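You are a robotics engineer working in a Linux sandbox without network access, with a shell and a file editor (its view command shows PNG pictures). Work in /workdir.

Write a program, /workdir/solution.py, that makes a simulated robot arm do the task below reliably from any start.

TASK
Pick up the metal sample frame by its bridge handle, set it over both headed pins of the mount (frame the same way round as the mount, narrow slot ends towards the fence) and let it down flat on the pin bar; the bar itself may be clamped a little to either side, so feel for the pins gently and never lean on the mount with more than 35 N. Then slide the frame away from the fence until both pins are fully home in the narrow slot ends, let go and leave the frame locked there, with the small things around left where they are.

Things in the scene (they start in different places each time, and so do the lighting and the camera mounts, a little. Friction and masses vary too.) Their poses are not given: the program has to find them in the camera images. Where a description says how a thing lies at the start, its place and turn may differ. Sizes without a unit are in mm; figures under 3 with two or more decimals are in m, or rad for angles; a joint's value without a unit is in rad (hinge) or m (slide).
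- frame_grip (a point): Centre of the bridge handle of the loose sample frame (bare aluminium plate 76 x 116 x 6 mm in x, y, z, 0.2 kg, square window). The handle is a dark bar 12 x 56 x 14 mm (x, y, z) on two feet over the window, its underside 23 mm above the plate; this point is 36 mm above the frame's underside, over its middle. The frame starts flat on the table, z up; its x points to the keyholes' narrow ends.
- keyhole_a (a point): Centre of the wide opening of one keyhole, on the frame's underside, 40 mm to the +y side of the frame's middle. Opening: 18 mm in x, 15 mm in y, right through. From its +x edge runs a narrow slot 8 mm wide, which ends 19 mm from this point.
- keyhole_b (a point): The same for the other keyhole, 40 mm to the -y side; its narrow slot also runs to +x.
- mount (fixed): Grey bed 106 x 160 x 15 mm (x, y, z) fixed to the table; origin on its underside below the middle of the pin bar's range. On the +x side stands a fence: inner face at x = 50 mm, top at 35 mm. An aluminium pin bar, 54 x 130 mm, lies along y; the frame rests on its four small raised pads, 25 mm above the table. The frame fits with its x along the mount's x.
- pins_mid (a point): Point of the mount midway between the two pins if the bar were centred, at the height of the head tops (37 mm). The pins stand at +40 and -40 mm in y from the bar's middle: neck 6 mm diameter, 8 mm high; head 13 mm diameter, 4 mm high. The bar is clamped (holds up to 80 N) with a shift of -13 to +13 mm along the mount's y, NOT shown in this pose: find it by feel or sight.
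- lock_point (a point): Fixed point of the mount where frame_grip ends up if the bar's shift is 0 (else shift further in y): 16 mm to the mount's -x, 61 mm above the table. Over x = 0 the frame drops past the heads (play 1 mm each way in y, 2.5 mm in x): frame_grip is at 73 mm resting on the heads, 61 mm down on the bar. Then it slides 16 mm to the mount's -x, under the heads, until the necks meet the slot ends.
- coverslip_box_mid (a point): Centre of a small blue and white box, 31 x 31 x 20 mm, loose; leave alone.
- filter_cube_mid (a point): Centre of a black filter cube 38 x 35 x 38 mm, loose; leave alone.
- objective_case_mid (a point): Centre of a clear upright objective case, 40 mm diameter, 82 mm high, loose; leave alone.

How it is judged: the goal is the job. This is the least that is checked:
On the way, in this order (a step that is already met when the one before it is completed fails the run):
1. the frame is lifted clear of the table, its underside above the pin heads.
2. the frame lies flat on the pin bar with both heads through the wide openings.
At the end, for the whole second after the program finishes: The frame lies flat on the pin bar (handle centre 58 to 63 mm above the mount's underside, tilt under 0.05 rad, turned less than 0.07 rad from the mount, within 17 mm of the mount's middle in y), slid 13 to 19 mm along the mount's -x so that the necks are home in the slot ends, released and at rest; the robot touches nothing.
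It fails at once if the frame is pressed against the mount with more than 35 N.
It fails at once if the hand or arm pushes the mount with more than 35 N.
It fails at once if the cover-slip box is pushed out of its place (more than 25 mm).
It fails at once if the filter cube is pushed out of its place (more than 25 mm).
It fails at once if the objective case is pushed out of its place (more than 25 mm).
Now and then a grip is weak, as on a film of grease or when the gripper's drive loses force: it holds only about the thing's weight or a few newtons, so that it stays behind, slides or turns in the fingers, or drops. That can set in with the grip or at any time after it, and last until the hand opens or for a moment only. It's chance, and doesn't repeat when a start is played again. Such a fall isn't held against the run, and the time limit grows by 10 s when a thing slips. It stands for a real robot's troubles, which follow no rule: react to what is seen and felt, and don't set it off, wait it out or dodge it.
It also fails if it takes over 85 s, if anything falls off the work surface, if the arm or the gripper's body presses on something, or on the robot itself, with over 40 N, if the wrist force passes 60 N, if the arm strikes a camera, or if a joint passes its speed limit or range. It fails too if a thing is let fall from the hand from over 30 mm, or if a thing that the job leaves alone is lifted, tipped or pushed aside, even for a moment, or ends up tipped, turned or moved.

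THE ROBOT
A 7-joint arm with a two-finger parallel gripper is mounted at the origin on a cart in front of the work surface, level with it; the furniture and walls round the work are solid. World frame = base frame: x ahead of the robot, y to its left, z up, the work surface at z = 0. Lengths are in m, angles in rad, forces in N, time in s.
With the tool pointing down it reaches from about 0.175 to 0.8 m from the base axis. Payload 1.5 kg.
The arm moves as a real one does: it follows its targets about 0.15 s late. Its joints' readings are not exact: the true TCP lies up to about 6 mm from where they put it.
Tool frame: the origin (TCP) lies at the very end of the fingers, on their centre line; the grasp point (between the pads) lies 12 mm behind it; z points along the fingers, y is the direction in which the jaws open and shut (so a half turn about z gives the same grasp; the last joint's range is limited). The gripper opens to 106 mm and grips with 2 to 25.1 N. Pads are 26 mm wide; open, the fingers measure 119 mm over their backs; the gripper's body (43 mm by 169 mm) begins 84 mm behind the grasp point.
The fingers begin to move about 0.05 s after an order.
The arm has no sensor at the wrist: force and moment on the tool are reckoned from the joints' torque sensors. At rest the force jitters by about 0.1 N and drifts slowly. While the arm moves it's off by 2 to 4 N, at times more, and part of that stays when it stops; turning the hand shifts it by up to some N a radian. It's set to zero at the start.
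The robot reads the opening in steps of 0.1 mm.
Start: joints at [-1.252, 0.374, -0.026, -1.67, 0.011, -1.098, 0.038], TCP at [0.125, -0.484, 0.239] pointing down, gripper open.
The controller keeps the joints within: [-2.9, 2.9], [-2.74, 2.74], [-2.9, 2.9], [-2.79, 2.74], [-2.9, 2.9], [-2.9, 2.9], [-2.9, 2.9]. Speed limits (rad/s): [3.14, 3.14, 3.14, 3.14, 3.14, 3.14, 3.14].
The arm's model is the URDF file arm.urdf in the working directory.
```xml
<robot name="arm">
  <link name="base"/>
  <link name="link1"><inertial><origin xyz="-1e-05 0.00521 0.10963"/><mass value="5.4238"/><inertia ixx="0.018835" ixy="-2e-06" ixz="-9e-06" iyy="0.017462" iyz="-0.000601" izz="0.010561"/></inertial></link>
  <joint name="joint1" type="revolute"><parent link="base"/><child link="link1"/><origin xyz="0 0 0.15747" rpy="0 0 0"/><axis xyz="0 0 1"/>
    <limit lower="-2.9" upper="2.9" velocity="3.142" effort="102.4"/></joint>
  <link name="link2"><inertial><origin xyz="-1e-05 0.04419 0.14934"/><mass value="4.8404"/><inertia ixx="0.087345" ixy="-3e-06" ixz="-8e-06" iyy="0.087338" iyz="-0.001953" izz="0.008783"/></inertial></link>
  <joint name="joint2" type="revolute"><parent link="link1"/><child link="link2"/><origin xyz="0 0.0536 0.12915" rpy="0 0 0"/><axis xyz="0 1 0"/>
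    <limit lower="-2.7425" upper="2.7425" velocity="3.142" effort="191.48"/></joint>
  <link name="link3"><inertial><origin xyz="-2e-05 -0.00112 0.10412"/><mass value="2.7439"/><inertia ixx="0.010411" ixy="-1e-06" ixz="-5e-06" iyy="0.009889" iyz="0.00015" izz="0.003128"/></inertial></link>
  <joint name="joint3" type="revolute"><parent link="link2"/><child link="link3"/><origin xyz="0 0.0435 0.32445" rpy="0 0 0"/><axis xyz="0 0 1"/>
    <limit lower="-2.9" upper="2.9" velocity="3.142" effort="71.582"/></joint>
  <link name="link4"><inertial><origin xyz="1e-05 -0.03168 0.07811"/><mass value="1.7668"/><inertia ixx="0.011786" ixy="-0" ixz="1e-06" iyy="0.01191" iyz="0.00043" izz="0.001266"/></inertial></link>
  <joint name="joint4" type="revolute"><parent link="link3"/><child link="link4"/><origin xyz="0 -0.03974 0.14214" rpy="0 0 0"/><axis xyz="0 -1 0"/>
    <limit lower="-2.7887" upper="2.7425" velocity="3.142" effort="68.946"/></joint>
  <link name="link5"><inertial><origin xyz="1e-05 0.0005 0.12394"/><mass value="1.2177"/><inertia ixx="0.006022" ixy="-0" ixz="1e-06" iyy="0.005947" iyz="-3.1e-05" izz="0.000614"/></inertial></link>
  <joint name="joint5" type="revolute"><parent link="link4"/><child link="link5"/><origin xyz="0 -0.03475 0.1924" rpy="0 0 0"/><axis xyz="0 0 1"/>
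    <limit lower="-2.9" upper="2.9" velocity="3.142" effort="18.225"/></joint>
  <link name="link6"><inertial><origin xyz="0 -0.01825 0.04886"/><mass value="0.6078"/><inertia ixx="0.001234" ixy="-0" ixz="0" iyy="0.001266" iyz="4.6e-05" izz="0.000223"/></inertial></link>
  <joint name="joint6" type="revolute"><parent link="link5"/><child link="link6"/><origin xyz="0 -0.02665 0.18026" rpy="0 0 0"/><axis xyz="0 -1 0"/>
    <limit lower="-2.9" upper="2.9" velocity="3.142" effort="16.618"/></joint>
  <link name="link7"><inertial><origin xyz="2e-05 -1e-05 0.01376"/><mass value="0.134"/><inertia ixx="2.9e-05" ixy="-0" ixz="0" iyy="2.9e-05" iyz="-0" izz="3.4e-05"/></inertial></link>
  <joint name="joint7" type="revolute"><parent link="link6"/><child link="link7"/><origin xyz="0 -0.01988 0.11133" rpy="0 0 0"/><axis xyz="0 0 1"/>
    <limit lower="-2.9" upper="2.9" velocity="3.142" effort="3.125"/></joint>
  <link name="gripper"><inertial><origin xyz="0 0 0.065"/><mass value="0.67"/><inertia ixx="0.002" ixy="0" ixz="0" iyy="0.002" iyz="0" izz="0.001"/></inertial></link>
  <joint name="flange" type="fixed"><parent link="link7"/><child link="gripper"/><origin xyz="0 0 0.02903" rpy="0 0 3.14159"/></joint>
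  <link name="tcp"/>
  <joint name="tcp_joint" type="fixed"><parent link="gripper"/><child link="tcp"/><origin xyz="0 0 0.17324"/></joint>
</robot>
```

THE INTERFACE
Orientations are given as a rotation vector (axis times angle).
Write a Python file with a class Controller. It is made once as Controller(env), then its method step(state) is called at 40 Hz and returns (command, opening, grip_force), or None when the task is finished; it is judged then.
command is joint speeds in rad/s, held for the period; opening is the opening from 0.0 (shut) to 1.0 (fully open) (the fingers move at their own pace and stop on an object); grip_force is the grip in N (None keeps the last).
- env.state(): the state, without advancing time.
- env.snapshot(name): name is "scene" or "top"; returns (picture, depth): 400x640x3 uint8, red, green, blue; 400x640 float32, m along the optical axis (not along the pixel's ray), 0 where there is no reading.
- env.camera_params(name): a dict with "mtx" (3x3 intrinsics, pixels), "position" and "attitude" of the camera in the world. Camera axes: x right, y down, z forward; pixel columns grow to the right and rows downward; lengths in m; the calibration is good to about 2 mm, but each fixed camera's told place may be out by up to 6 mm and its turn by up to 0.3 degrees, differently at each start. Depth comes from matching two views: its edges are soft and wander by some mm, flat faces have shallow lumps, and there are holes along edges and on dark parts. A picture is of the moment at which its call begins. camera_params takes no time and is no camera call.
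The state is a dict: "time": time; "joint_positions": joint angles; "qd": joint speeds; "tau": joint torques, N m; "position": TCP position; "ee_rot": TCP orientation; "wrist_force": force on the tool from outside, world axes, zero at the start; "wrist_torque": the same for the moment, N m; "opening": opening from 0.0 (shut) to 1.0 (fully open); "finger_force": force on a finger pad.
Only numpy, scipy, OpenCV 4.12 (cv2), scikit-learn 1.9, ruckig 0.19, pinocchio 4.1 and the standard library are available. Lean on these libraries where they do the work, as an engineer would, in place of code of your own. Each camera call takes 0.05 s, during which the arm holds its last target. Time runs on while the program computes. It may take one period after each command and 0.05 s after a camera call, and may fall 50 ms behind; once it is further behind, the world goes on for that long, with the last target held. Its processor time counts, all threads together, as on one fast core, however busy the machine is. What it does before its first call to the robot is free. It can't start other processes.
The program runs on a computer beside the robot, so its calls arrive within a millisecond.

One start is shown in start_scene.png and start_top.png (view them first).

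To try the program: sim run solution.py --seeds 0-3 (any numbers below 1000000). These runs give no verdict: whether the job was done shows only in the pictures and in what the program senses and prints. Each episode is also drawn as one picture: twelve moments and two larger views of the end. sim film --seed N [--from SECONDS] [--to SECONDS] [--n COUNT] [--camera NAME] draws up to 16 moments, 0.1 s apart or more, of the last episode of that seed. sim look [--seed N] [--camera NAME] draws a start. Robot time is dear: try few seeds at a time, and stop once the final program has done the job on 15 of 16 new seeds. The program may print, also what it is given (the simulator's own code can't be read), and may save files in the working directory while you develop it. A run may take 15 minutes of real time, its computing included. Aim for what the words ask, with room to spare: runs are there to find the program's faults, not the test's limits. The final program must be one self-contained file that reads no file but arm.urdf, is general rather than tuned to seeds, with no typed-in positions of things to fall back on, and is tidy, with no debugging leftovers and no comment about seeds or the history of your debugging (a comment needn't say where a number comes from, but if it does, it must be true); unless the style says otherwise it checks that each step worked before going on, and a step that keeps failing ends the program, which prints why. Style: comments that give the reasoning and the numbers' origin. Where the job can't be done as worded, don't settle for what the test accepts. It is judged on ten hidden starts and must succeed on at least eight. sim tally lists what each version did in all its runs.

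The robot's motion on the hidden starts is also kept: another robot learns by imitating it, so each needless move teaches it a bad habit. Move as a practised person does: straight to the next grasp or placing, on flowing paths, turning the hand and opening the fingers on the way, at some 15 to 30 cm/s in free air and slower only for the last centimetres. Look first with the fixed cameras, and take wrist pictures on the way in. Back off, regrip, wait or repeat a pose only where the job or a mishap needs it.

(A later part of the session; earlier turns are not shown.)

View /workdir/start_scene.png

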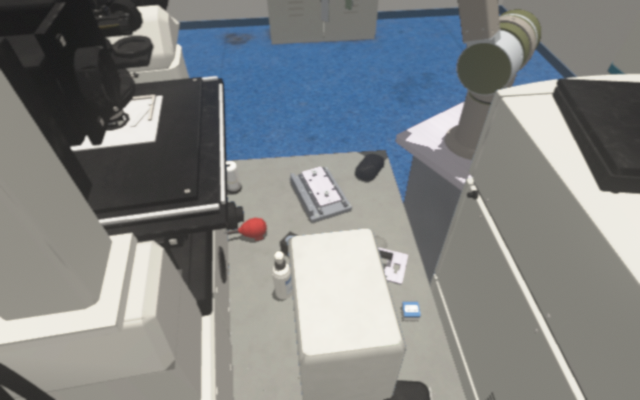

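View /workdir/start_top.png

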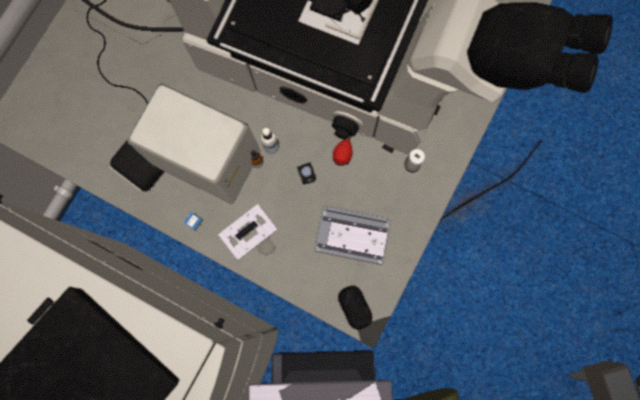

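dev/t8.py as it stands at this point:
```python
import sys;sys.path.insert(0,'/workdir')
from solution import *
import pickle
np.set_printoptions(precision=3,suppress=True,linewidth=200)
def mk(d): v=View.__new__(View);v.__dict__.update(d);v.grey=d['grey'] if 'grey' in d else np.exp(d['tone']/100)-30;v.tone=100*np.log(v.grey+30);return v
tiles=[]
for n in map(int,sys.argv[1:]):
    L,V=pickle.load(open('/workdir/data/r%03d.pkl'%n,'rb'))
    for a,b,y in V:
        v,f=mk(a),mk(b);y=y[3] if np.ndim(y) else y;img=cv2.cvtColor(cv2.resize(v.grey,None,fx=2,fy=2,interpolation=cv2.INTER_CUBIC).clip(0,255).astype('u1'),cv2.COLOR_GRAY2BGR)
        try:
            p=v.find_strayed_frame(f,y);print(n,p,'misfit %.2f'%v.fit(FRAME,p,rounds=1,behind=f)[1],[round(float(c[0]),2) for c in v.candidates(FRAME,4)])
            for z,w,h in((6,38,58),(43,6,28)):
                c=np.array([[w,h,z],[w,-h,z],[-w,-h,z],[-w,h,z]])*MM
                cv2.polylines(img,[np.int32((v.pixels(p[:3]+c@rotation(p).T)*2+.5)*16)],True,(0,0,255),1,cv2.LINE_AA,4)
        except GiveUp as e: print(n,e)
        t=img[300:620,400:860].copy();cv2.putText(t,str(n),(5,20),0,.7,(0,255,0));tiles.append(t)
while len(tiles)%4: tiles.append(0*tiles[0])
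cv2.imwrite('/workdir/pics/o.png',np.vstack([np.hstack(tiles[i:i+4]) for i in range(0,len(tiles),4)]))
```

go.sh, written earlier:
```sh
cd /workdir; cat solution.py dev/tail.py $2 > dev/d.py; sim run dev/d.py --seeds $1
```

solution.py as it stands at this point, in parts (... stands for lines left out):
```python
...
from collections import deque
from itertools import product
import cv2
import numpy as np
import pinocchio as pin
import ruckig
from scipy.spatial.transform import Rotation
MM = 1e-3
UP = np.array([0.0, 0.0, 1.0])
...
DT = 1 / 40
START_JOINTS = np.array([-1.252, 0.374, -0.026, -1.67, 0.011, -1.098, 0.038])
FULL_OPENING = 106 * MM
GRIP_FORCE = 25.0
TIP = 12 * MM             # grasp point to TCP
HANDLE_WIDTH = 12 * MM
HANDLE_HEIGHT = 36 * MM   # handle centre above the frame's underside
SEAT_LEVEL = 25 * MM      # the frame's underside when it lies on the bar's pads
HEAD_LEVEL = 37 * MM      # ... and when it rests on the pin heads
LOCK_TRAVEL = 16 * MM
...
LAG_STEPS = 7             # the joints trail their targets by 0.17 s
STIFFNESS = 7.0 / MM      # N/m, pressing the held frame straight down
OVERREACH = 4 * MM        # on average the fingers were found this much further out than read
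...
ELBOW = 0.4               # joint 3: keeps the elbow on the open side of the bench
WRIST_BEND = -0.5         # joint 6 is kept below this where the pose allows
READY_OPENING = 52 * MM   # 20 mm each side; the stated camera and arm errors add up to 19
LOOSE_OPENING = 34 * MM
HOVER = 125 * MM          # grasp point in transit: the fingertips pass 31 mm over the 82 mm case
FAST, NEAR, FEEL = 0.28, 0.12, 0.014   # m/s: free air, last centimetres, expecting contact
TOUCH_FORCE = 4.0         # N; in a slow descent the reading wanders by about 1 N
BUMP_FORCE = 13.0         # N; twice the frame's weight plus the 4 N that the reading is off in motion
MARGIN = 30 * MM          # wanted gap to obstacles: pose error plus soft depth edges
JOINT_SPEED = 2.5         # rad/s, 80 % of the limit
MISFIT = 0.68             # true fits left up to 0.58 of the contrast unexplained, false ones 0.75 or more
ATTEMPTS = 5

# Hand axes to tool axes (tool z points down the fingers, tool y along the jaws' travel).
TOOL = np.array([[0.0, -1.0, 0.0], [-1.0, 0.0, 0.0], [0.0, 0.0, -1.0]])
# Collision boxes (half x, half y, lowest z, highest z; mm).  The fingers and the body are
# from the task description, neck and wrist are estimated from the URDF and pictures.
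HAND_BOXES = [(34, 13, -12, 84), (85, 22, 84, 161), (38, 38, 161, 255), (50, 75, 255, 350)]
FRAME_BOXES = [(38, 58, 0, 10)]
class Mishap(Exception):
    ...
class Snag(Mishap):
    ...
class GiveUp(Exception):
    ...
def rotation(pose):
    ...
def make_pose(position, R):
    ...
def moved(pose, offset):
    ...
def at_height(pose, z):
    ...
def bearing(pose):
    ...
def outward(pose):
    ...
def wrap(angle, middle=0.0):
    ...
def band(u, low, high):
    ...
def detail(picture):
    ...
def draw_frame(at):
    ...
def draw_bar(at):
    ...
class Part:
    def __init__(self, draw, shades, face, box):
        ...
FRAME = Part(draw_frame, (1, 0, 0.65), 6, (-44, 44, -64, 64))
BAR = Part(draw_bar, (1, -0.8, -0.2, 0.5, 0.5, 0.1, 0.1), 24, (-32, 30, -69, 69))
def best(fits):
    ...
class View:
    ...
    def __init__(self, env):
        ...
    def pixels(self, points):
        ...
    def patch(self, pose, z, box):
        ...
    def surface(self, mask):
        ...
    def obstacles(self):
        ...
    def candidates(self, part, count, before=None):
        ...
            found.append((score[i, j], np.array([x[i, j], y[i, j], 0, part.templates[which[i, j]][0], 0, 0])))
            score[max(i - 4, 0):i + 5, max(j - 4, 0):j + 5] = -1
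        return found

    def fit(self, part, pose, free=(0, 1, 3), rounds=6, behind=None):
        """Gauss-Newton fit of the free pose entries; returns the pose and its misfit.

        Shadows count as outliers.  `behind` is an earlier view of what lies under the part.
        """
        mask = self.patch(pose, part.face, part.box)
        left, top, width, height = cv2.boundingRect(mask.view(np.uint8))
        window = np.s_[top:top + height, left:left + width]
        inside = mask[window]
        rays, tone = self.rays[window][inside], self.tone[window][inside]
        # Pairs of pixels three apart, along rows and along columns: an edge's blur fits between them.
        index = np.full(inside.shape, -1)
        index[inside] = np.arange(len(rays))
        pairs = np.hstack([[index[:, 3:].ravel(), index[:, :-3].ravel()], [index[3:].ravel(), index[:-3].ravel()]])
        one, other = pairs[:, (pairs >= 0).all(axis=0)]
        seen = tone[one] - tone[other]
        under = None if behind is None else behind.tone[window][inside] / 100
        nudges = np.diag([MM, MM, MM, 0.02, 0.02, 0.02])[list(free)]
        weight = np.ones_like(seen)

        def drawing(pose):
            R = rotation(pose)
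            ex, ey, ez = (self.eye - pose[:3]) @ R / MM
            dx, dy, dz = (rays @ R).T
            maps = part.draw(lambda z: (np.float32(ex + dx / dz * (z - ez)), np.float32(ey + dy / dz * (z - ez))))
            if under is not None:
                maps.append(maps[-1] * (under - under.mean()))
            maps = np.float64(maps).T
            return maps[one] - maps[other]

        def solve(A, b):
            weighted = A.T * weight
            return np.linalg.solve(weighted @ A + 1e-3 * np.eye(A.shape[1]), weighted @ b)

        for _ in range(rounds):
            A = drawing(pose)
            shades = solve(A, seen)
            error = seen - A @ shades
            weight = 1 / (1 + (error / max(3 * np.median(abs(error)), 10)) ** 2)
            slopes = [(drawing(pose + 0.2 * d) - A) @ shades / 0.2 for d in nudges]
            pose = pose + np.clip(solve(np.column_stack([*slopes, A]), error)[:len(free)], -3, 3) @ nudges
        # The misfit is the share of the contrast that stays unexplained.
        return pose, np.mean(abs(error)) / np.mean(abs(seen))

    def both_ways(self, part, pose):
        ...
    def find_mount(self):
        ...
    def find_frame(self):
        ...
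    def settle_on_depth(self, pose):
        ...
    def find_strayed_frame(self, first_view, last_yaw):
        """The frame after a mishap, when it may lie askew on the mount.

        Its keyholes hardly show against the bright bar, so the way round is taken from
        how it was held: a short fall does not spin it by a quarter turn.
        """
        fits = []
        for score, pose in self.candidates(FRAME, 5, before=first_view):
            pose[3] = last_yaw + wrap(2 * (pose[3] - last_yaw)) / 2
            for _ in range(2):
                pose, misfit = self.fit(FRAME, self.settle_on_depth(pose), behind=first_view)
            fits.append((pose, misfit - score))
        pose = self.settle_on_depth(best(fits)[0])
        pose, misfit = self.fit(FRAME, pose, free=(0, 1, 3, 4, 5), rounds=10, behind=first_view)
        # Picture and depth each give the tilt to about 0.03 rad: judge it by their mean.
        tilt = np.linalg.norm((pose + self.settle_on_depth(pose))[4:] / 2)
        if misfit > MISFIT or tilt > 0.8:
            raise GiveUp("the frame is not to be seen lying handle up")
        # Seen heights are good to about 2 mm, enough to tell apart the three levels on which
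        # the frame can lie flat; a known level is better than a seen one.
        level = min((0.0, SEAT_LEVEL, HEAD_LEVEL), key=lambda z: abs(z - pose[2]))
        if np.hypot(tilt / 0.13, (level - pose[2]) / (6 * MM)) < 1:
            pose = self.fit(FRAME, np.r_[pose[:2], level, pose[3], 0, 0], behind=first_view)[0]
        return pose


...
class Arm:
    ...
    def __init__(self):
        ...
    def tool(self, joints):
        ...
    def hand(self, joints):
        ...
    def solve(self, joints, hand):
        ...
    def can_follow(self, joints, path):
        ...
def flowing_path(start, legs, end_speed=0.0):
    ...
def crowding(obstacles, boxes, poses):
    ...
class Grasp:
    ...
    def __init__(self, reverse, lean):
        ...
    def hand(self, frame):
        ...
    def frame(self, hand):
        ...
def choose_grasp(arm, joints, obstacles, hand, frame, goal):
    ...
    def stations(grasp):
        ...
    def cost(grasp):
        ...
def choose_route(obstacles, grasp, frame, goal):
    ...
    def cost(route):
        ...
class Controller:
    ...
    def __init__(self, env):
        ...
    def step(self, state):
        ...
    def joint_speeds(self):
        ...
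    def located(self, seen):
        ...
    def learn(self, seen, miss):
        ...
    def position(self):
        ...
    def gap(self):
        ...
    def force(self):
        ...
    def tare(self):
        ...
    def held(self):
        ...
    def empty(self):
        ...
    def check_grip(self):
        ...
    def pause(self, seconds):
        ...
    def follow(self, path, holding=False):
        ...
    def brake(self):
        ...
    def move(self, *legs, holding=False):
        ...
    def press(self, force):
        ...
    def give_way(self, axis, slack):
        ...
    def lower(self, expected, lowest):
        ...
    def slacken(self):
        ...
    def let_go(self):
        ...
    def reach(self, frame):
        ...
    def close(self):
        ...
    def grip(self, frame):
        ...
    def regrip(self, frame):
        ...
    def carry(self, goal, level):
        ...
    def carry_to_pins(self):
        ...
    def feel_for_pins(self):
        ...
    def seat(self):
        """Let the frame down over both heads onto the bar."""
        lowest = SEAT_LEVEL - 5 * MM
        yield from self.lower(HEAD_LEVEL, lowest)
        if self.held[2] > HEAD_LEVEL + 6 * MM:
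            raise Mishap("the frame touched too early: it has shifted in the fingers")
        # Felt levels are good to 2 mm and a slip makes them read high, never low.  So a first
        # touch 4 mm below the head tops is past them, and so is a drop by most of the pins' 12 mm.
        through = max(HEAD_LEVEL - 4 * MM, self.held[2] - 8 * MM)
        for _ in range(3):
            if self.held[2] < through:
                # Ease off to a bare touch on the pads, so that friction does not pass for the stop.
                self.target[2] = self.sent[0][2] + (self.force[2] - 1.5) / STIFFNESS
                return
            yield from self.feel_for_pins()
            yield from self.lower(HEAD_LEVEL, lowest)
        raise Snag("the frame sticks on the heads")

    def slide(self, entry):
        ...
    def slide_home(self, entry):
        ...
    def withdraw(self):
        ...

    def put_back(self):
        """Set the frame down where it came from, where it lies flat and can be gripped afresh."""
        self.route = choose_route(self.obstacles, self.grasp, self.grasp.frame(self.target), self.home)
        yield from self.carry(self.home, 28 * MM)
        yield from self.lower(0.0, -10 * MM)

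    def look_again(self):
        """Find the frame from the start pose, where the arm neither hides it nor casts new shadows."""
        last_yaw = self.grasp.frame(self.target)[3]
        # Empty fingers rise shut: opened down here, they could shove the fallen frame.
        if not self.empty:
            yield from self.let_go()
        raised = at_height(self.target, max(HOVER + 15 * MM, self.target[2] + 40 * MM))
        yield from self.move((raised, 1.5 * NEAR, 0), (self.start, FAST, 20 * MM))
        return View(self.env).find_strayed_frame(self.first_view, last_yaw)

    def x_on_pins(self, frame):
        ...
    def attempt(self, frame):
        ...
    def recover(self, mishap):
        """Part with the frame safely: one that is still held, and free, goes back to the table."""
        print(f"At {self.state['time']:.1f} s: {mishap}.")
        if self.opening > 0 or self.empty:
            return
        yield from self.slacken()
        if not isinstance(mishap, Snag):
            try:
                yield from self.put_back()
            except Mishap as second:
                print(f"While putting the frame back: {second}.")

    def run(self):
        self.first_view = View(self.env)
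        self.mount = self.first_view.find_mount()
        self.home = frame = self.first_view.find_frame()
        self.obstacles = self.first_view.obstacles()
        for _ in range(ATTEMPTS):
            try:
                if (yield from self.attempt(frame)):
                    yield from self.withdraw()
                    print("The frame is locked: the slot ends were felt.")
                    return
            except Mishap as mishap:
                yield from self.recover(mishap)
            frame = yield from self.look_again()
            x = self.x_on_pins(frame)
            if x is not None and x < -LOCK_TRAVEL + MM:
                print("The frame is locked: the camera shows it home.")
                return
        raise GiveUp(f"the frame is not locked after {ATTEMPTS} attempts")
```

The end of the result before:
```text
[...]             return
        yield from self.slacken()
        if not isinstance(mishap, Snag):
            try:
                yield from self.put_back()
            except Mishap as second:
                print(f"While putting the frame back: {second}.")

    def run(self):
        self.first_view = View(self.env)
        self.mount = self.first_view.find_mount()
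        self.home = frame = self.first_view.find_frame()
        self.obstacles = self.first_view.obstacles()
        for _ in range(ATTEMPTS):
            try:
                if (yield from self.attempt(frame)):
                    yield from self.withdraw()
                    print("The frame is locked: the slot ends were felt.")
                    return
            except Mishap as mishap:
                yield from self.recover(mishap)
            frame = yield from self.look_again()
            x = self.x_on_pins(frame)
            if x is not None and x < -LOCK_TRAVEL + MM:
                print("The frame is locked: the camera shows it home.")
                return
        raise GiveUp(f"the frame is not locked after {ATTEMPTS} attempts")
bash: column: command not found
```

```bash
cd /workdir; python - <<'E'
s=open('/workdir/solution.py').read()
def rep(a,b,n=1):
    global s
    assert s.count(a)==n,(s.count(a),a)
    s=s.replace(a,b)
rep('''                print(f"While putting the frame back: {second}.")
''','''                print(f"While putting the frame back: {second}.")
                if not self.empty and not isinstance(second, Snag):
                    # Stopped on the way: never let go in the air, but set it down right here.
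                    self.tare()
                    yield from self.lower(self.held[2], -10 * MM)
''')
rep("# N; twice the frame's weight plus the 4 N that the reading is off in motion","# N; a free move reads up to 6: the frame's 2 N and 4 N of error")
rep('''        # Felt levels are good to 2 mm and a slip makes them read high, never low.  So a first
        # touch 4 mm below the head tops is past them, and so is a drop by most of the pins' 12 mm.
''','''        # Felt levels are good to 2 mm, and a slip during the carry only makes them read high.  So a
        # touch 4 mm below the head tops is past them, and so is a drop by most of the pins' 12 mm.
''')
rep("        Shadows count as outliers.","        Shadow edges count as outliers.")
open('/workdir/solution.py','w').write(s)
E
python dev/t8.py $(seq 4 19) $(seq 21 40) | cut -c1-62 | paste - - ; for S in 25 35-39; do bash dev/go.sh $S | grep -v -e 'look_again' -e drawn -e printed -e ' grip held' -e '  held' -e let_go -e withdraw | sed 's/(forces smoothed.*limit)//' | cut -c1-140; done
```

```text
4 [ 0.443  0.108  0.025 -0.191  0.     0.   ] misfit 0.38 [0.5	5 [ 0.487  0.106  0.025 -0.222  0.     0.   ] misfit 0.52 [0.6
6 [ 0.541 -0.145  0.025  0.074  0.     0.   ] misfit 0.47 [0.6	7 [ 0.458 -0.122  0.025  0.213  0.     0.   ] misfit 0.38 [0.6
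8 [ 0.466 -0.159  0.025  0.017  0.     0.   ] misfit 0.40 [0.6	9 [0.425 0.054 0.025 0.148 0.    0.   ] misfit 0.33 [0.67, 0.4
10 [ 0.446 -0.108  0.025  0.247  0.     0.   ] misfit 0.39 [0.	11 [ 0.45  -0.128  0.025 -0.166  0.     0.   ] misfit 0.39 [0.
12 [ 0.548  0.029  0.025 -0.04   0.     0.   ] misfit 0.57 [0.	13 [ 0.49  -0.107  0.025 -0.227  0.     0.   ] misfit 0.36 [0.
14 [0.517 0.051 0.025 0.223 0.    0.   ] misfit 0.41 [0.64, 0.	15 [ 0.498  0.046  0.025 -0.142  0.     0.   ] misfit 0.56 [0.
16 [ 0.448 -0.001  0.025  0.193  0.     0.   ] misfit 0.34 [0.	16 [0.424 0.038 0.025 0.241 0.    0.   ] misfit 0.29 [0.62, 0.
17 the frame is not to be seen lying handle up	17 [ 0.551 -0.074  0.     0.324  0.     0.   ] misfit 0.30 [0.
17 [0.436 0.083 0.025 0.034 0.    0.   ] misfit 0.48 [0.58, 0.	18 [ 0.542 -0.117  0.031  0.319 -0.134  0.048] misfit 0.42 [0.
18 [ 0.454  0.047  0.    -0.012  0.     0.   ] misfit 0.25 [0.	18 [ 0.544 -0.138  0.025  0.24   0.     0.   ] misfit 0.40 [0.
19 [ 0.527 -0.161  0.    -0.26   0.     0.   ] misfit 0.29 [0.	19 [0.454 0.091 0.025 0.173 0.    0.   ] misfit 0.37 [0.66, 0.
21 [ 0.451  0.1    0.025 -0.183  0.     0.   ] misfit 0.38 [0.	22 [ 0.467 -0.089  0.025 -0.19   0.     0.   ] misfit 0.38 [0.
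23 [0.481 0.095 0.025 0.155 0.    0.   ] misfit 0.51 [0.61, 0.	23 [0.468 0.092 0.025 0.154 0.    0.   ] misfit 0.49 [0.69, 0.
24 [ 0.48   0.072  0.025 -0.25   0.     0.   ] misfit 0.50 [0.	24 [ 0.465  0.074  0.025 -0.245  0.     0.   ] misfit 0.48 [0.
25 [ 0.524  0.108  0.    -0.03   0.     0.   ] misfit 0.49 [0.	26 [ 0.558  0.019  0.025 -0.048  0.     0.   ] misfit 0.50 [0.
26 [ 0.542  0.019  0.025 -0.031  0.     0.   ] misfit 0.52 [0.	27 [ 0.545 -0.052  0.019 -0.084 -0.03   0.359] misfit 0.47 [0.
27 [ 0.508 -0.168  0.    -0.38   0.     0.   ] misfit 0.30 [0.	27 [0.539 0.033 0.025 0.088 0.    0.   ] misfit 0.45 [0.63, 0.
28 [ 0.523 -0.091  0.037  0.05  -0.453 -0.006] misfit 0.47 [0.	28 [0.525 0.099 0.    0.351 0.    0.   ] misfit 0.29 [0.72, 0.
28 [ 0.518 -0.1    0.025  0.024  0.     0.   ] misfit 0.38 [0.	29 [0.453 0.098 0.025 0.159 0.    0.   ] misfit 0.42 [0.66, 0.
30 the frame is not to be seen lying handle up	31 [ 0.498 -0.158  0.025 -0.169  0.     0.   ] misfit 0.33 [0.
32 [0.492 0.151 0.    0.237 0.    0.   ] misfit 0.33 [0.75, 0.	32 [ 0.521 -0.138  0.025  0.227  0.     0.   ] misfit 0.46 [0.
33 [0.442 0.1   0.025 0.16  0.    0.   ] misfit 0.45 [0.69, 0.	34 [ 0.491  0.063  0.025 -0.099  0.     0.   ] misfit 0.66 [0.
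35 [ 0.461 -0.118  0.     0.008  0.     0.   ] misfit 0.32 [0.	35 [ 0.512  0.049  0.025 -0.121  0.     0.   ] misfit 0.40 [0.
36 [0.47  0.079 0.037 0.047 0.    0.   ] misfit 0.47 [0.62, 0.	36 [0.456 0.082 0.025 0.048 0.    0.   ] misfit 0.43 [0.67, 0.
37 [ 0.498 -0.124  0.025  0.259 -0.475 -0.094] misfit 0.51 [0.	37 [ 0.447  0.009  0.    -0.402  0.     0.   ] misfit 0.36 [0.
37 [ 0.518 -0.164  0.025  0.15   0.     0.   ] misfit 0.51 [0.	38 [ 0.445  0.086  0.025 -0.032  0.     0.   ] misfit 0.42 [0.
38 [ 0.431  0.085  0.025 -0.02   0.     0.   ] misfit 0.39 [0.	39 [0.488 0.068 0.037 0.051 0.    0.   ] misfit 0.47 [0.73, 0.
39 [0.471 0.087 0.025 0.01  0.    0.   ] misfit 0.43 [0.7, 0.4	40 [ 0.473 -0.112  0.025  0.238  0.     0.   ] misfit 0.36 [0.
seed 25: ran (16.16 s, 0.63 s of it while the program computed)
  peaks : {'wrist_N': 9.97, 'joint_speed': 0.28}
    0.00 reach held [-377.  -548.8  217.2] F [0. 0. 0.] lean 0.60 (0.115, 0.065, 0.0)
    4.56 carry held [  84.2 -289.2    0. ] F [ 1.2 -0.6  0.3] shift [3.2 0.4 0. ]
    6.93 seat/lower held [ 1.  -0.2 61.2] F [0. 0. 0.]
    8.96 slide held [ 0.3  0.  25.7] F [-1.7  2.3  9.2]
    10.21 slide/slacken held [-15.5  -0.1  26.1] F [ 8.7 -2.2 -5.3]
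    The frame is locked: the slot ends were felt.
      seen [-15.9   1.2  25. ] [-0.  0.  0.]
    log 41 dyaw 0.19 dbear 0.52 maxF 4.3
1 run
seed 35: ran (15.48 s, 0.61 s of it while the program computed)
  peaks : {'wrist_N': 11.73, 'joint_speed': 0.3}
    0.00 reach held [-312.2 -568.2  210.9] F [0. 0. 0.] lean 0.00 (0.115, 0.065, 0.0)
    4.38 carry held [   1.3 -194.     0. ] F [ 0.3 -0.   0.8] shift [-0.6 -0.   0. ]
    6.36 seat/lower held [-0.6 -0.5 60.8] F [0. 0. 0.]
    8.46 slide held [ 0.3  0.  24.8] F [-4.5 -0.   9.7]
    9.56 slide/slacken held [-14.3  -0.   25.8] F [ 8.5 -1.5 -4.1]
    The frame is locked: the slot ends were felt.
      seen [-15.7   0.   25. ] [-0.  0.  0.]
    log 42 dyaw -0.05 dbear 0.36 maxF 4.7
seed 36: ran (15.76 s, 0.63 s of it while the program computed)
  peaks : {'wrist_N': 13.73, 'joint_speed': 0.32}
    0.00 reach held [-242.2 -611.2  210.9] F [0. 0. 0.] lean 0.00 (0.065, 0.065, 0.0)
    4.53 carry held [ 108.7 -229.3    0. ] F [0.6 0.8 0.9] shift [2.9 1.3 0. ]
    6.43 seat/lower held [ 1.5  0.4 62.1] F [0. 0. 0.]
    8.43 slide held [ 0.4  1.2 25.3] F [-1.1  0.9  7.8]
    9.76 slide/slacken held [-17.4  -0.8  26.7] F [ 8.6 -3.6 -7. ]
    The frame is locked: the slot ends were felt.
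      seen [-15.6   1.5  25. ] [-0.  0.  0.]
    log 45 dyaw -0.28 dbear 0.46 maxF 4.4
seed 37: ran (15.99 s, 0.57 s of it while the program computed)
  peaks : {'wrist_N': 11.57, 'joint_speed': 0.34}
    0.00 reach held [-317.3 -394.9  210.9] F [0. 0. 0.] lean 0.00 (0.065, 0.065, 0.0)
    5.25 carry held [-2.000e-01  2.682e+02  0.000e+00] F [-0.3 -1.1 -0.2] shift [-1.7  1.5  0. ]
    7.20 seat/lower held [ 0.1  1.1 61.1] F [0. 0. 0.]
    9.25 slide held [ 0.4 -0.2 25.1] F [-2.2  1.6  9.4]
    10.60 slide/slacken held [-17.7   0.2  26.7] F [ 8.7 -0.8 -5.1]
    The frame is locked: the slot ends were felt.
      seen [-15.2  -0.4  25. ] [-0.  0.  0.]
    log 43 dyaw 0.18 dbear -0.49 maxF 5.9
seed 38: ran (16.62 s, 0.57 s of it while the program computed)
  peaks : {'wrist_N': 10.85, 'joint_speed': 0.23}
    0.00 reach held [-374.  -489.4  217.2] F [0. 0. 0.] lean 0.60 (0.115, 0.065, 0.0)
    5.66 carry held [-25.1 185.1   0. ] F [-0.6  0.4  0.3] shift [-3.  -2.1  0. ]
    7.63 seat/lower held [ 0.3  0.8 60.8] F [0. 0. 0.]
    9.71 slide held [ 0.3 -0.1 24.8] F [-0.9 -1.2  8.4]
    10.88 slide/slacken held [-15.4  -0.4  25.4] F [ 8.9  1.6 -5.8]
    The frame is locked: the slot ends were felt.
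      seen [-15.5  -0.6  25. ] [-0.  0.  0.]
    log 44 dyaw -0.48 dbear -0.37 maxF 4.5
seed 39: ran (15.48 s, 0.58 s of it while the program computed)
  peaks : {'wrist_N': 13.78, 'joint_speed': 0.31}
    0.00 reach held [-418.4 -527.1  210.9] F [0. 0. 0.] lean 0.00 (0.065, 0.065, 0.0)
    4.53 carry held [   7.3 -204.     0. ] F [-0.1  0.3  0.1] shift [-1.6  0.4  0. ]
    6.25 seat/lower held [ 0.9 -0.4 61.2] F [0. 0. 0.]
    8.30 slide held [ 0.4 -0.1 25. ] F [-2.6  1.1 10.1]
    9.47 slide/slacken held [-14.7   0.2  26.7] F [ 8.6 -2.  -9.1]
    The frame is locked: the slot ends were felt.
      seen [-15.2   0.4  25. ] [0. 0. 0.]
    log 46 dyaw 0.31 dbear 0.39 maxF 4.0
5 run
```

```bash
cd /workdir; cat > dev/t12.py <<'E'
import sys;sys.path.insert(0,'/workdir')
from solution import *
import pickle
np.set_printoptions(precision=3,suppress=True,linewidth=200)
def mk(d):
    v=View.__new__(View);v.__dict__.update(d)
    if 'grey' in d: v.tone=100*np.log(v.grey+30)
    return v
for n in (17,27,28,37):
  L,V=pickle.load(open('/workdir/data/r%03d.pkl'%n,'rb'));a,b,y=V[0];v,f=mk(a),mk(b);y=y[3] if np.ndim(y) else y;print(n)
  for sc,p in v.candidates(FRAME,5,f):
    o=[p[[0,1,3]].copy()];p[3]=y+wrap(2*(p[3]-y))/2
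    for _ in range(2): p,m=v.fit(FRAME,v.settle_on_depth(p),behind=f);o+=[round(m,2)]
    q,m=v.fit(FRAME,v.settle_on_depth(p),free=(0,1,3,4,5),rounds=10,behind=f)
    print('%.2f'%sc,*o,p,q,round(m,2))
E
python dev/t12.py
```

```text
17
0.62 [ 0.51  -0.005  0.131] 0.84 0.82 [ 0.504 -0.001  0.017  0.107  0.014  0.446] [ 0.507 -0.004  0.018  0.082 -0.069  0.326] 0.79
0.57 [ 0.305 -0.06  -1.178] 0.99 0.94 [ 0.303 -0.067  0.012 -1.148 -0.271 -0.139] [ 0.305 -0.064  0.003 -1.381 -0.615  0.685] 0.93
0.49 [ 0.515 -0.03   0.131] 0.99 0.97 [ 0.506 -0.016  0.009  0.198 -0.045  0.381] [ 0.505 -0.015  0.011  0.17  -0.035  0.325] 0.96
0.46 [0.505 0.02  0.262] 0.91 0.91 [ 0.498  0.022  0.025  0.245 -0.012  0.332] [0.497 0.02  0.025 0.25  0.029 0.239] 0.9
0.46 [ 0.305 -0.105 -1.178] 0.98 0.98 [ 0.305 -0.103  0.007 -1.226  0.434  0.256] [ 0.3   -0.104  0.007 -1.287  0.506  0.069] 0.98
27
0.69 [ 0.55  -0.055 -0.131] 0.48 0.47 [ 0.545 -0.052  0.019 -0.081 -0.037  0.395] [ 0.545 -0.052  0.019 -0.084 -0.03   0.359] 0.46
0.54 [ 0.505 -0.03  -0.131] 0.99 0.99 [ 0.504 -0.029  0.009 -0.222 -0.502  0.146] [ 0.503 -0.025  0.009 -0.295 -0.416  0.389] 0.99
0.52 [ 0.55  -0.08  -0.131] 0.98 0.96 [ 0.544 -0.074  0.009 -0.098 -0.048  0.377] [ 0.543 -0.076  0.011 -0.157  0.007 -0.107] 0.85
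0.46 [ 0.505 -0.055 -0.131] 0.99 0.99 [ 0.519 -0.049  0.01  -0.179 -0.509  0.208] [ 0.506 -0.054  0.012 -0.044 -0.132 -0.242] 0.97
0.45 [ 0.545 -0.105  0.   ] 1.0 1.0 [ 0.543 -0.098  0.002 -0.03  -0.033  0.258] [ 0.543 -0.098  0.003 -0.095 -0.091 -0.152] 0.99
28
0.69 [ 0.515 -0.095  0.   ] 0.59 0.7 [ 0.521 -0.09   0.038  0.049 -0.258 -0.009] [ 0.523 -0.091  0.037  0.05  -0.453 -0.006] 0.46
0.47 [ 0.52  -0.12   0.262] 0.92 0.81 [ 0.523 -0.102  0.035  0.009 -0.275  0.172] [ 0.523 -0.091  0.037  0.046 -0.446  0.034] 0.6
0.46 [ 0.515 -0.07   0.   ] 0.98 0.98 [ 0.516 -0.076  0.027  0.025 -0.312 -0.141] [ 0.513 -0.073  0.027  0.017 -0.201  0.195] 0.96
0.41 [ 0.305 -0.065 -1.178] 0.98 0.96 [ 0.305 -0.064  0.01  -1.213 -0.525  0.122] [ 0.312 -0.062  0.003 -1.501 -0.579  0.782] 0.94
0.40 [ 0.305 -0.115 -1.178] 0.97 0.97 [ 0.306 -0.112  0.005 -1.143  0.522  0.177] [ 0.304 -0.111  0.007 -1.143  0.598  0.154] 0.97
37
0.72 [ 0.49  -0.13   0.262] 0.62 0.63 [ 0.495 -0.123  0.027  0.227 -0.34  -0.02 ] [ 0.498 -0.124  0.025  0.259 -0.475 -0.094] 0.52
0.48 [ 0.485 -0.105  0.131] 0.98 0.96 [ 0.493 -0.103  0.022  0.308 -0.309 -0.258] [ 0.492 -0.101  0.023  0.169 -0.422  0.117] 0.91
0.48 [ 0.495 -0.155  0.393] 0.96 0.93 [ 0.489 -0.15   0.012  0.241 -0.498  0.02 ] [ 0.488 -0.151  0.011  0.231 -0.47   0.007] 0.93
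0.46 [ 0.485 -0.06  -1.309] 1.0 1.0 [ 0.484 -0.055  0.003 -1.159 -0.408  0.037] [ 0.484 -0.049  0.003 -1.188 -0.053  0.378] 0.99
0.39 [ 0.305 -0.06  -1.178] 0.99 0.96 [ 0.306 -0.058  0.014 -1.179 -0.393 -0.108] [ 0.314 -0.055 -0.025 -0.664 -1.162  0.349] 0.97
```

```bash
cd /workdir; python - <<'E'
s=open('/workdir/solution.py').read()
def rep(a,b,n=1):
    global s
    assert s.count(a)==n,(s.count(a),a)
    s=s.replace(a,b)
rep("self.candidates(FRAME, 5, before","self.candidates(FRAME, 3, before")
rep('''            for _ in range(2):
                pose, misfit = self.fit(FRAME, self.settle_on_depth(pose), behind=first_view)
''','''            # A tilt parts handle and plate in the picture, so the match may be 12 mm off: scan first.
            pose = self.settle_on_depth(pose)
            pose = best([self.fit(FRAME, moved(pose, [x * MM, y * MM, 0]), free=(), rounds=1, behind=first_view)
                         for x, y in product(range(-12, 13, 4), repeat=2)])[0]
            pose, misfit = self.fit(FRAME, self.settle_on_depth(pose), behind=first_view)
''')
rep("MISFIT = 0.68             # true fits left up to 0.58 of","MISFIT = 0.72             # true fits left up to 0.66 of")
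rep("x < -LOCK_TRAVEL + MM:","x < -LOCK_TRAVEL + 1.5 * MM:")
open('/workdir/solution.py','w').write(s)
E
python dev/t8.py 17 18 25 27 28 30 32 34 36 37 39 16 | cut -c1-62 | paste - -;  python dev/t8.py $(seq 4 19) $(seq 21 46) | grep -c "not to be"; awk 'length>120' solution.py; python dev/t8.py 17 18 27 28 37 >/dev/null; sim run solution.py --seeds 100-107
```

```text
17 [0.5   0.007 0.022 0.203 0.029 0.454] misfit 0.47 [0.46, 0.	17 [ 0.551 -0.074  0.     0.324  0.     0.   ] misfit 0.30 [0.
17 [0.436 0.083 0.025 0.034 0.    0.   ] misfit 0.48 [0.58, 0.	18 [ 0.542 -0.117  0.031  0.316 -0.134  0.046] misfit 0.42 [0.
18 [ 0.454  0.047  0.    -0.012  0.     0.   ] misfit 0.25 [0.	18 [ 0.544 -0.138  0.025  0.238  0.     0.   ] misfit 0.40 [0.
25 [ 0.524  0.108  0.    -0.03   0.     0.   ] misfit 0.49 [0.	27 [ 0.545 -0.052  0.019 -0.084 -0.03   0.361] misfit 0.47 [0.
27 [ 0.508 -0.168  0.    -0.38   0.     0.   ] misfit 0.30 [0.	27 [0.539 0.033 0.025 0.088 0.    0.   ] misfit 0.45 [0.63, 0.
28 [ 0.523 -0.091  0.034  0.05  -0.441 -0.018] misfit 0.45 [0.	28 [0.525 0.099 0.    0.351 0.    0.   ] misfit 0.29 [0.72, 0.
28 [ 0.518 -0.1    0.025  0.024  0.     0.   ] misfit 0.38 [0.	30 [ 0.406  0.061  0.006  0.077 -0.564  0.071] misfit 0.71 [0.
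32 [0.492 0.151 0.    0.237 0.    0.   ] misfit 0.33 [0.75, 0.	32 [ 0.521 -0.138  0.025  0.227  0.     0.   ] misfit 0.46 [0.
34 [ 0.491  0.063  0.025 -0.099  0.     0.   ] misfit 0.66 [0.	36 [0.47  0.079 0.037 0.047 0.    0.   ] misfit 0.47 [0.62, 0.
36 [0.456 0.082 0.025 0.048 0.    0.   ] misfit 0.43 [0.67, 0.	37 [ 0.498 -0.123  0.026  0.258 -0.472 -0.094] misfit 0.51 [0.
37 [ 0.447  0.009  0.    -0.402  0.     0.   ] misfit 0.36 [0.	37 [ 0.518 -0.164  0.025  0.149  0.     0.   ] misfit 0.51 [0.
39 [0.488 0.068 0.037 0.05  0.    0.   ] misfit 0.47 [0.73, 0.	39 [0.471 0.087 0.025 0.01  0.    0.   ] misfit 0.43 [0.7, 0.4
16 [ 0.448 -0.001  0.025  0.193  0.     0.   ] misfit 0.34 [0.	16 [0.424 0.038 0.025 0.241 0.    0.   ] misfit 0.29 [0.62, 0.
0
seed 100: ran (17.73 s, 0.48 s of it while the program computed)
  peaks (forces smoothed over 0.04 s; joint_speed as a share of its limit): {'wrist_N': 10.01, 'joint_speed': 0.34}
  printed:
    The grip is weak or has shifted: gripping again.
    The frame is locked: the camera shows it home.
seed 101: ran (12.24 s, 0.32 s of it while the program computed)
  peaks (forces smoothed over 0.04 s; joint_speed as a share of its limit): {'wrist_N': 17.09, 'joint_speed': 0.28}
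  printed:
    The frame is locked: the slot ends were felt.
seed 102: ran (12.97 s, 0.32 s of it while the program computed)
  peaks (forces smoothed over 0.04 s; joint_speed as a share of its limit): {'wrist_N': 9.75, 'joint_speed': 0.37}
  printed:
    The frame is locked: the slot ends were felt.
seed 103: ran (14.58 s, 0.63 s of it while the program computed)
  peaks (forces smoothed over 0.04 s; joint_speed as a share of its limit): {'wrist_N': 18.54, 'joint_speed': 0.34}
  printed:
    At 9.4 s: the frame sticks before the slot ends.
    The frame is locked: the camera shows it home.
seed 104: ran (11.77 s, 0.29 s of it while the program computed)
  peaks (forces smoothed over 0.04 s; joint_speed as a share of its limit): {'wrist_N': 12.64, 'joint_speed': 0.34}
  printed:
    The frame is locked: the slot ends were felt.
seed 105: ran (12.15 s, 0.38 s of it while the program computed)
  peaks (forces smoothed over 0.04 s; joint_speed as a share of its limit): {'wrist_N': 15.13, 'joint_speed': 0.28}
  printed:
    The frame is locked: the slot ends were felt.
seed 106: ran (15.03 s, 0.38 s of it while the program computed)
  peaks (forces smoothed over 0.04 s; joint_speed as a share of its limit): {'wrist_N': 13.77, 'joint_speed': 0.31}
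  printed:
    The frame stayed behind: gripping again.
    The frame is locked: the slot ends were felt.
seed 107: ran (12.32 s, 0.3 s of it while the program computed)
  peaks (forces smoothed over 0.04 s; joint_speed as a share of its limit): {'wrist_N': 13.88, 'joint_speed': 0.31}
  printed:
    The frame is locked: the slot ends were felt.
seed 100 drawn, picture: /workdir/pics/film_97_100.png
seed 101 drawn, picture: /workdir/pics/film_97_101.png
seed 102 drawn, picture: /workdir/pics/film_97_102.png
seed 103 drawn, picture: /workdir/pics/film_97_103.png
seed 104 drawn, picture: /workdir/pics/film_97_104.png
seed 105 drawn, picture: /workdir/pics/film_97_105.png
seed 106 drawn, picture: /workdir/pics/film_97_106.png
seed 107 drawn, picture: /workdir/pics/film_97_107.png
8 run
```

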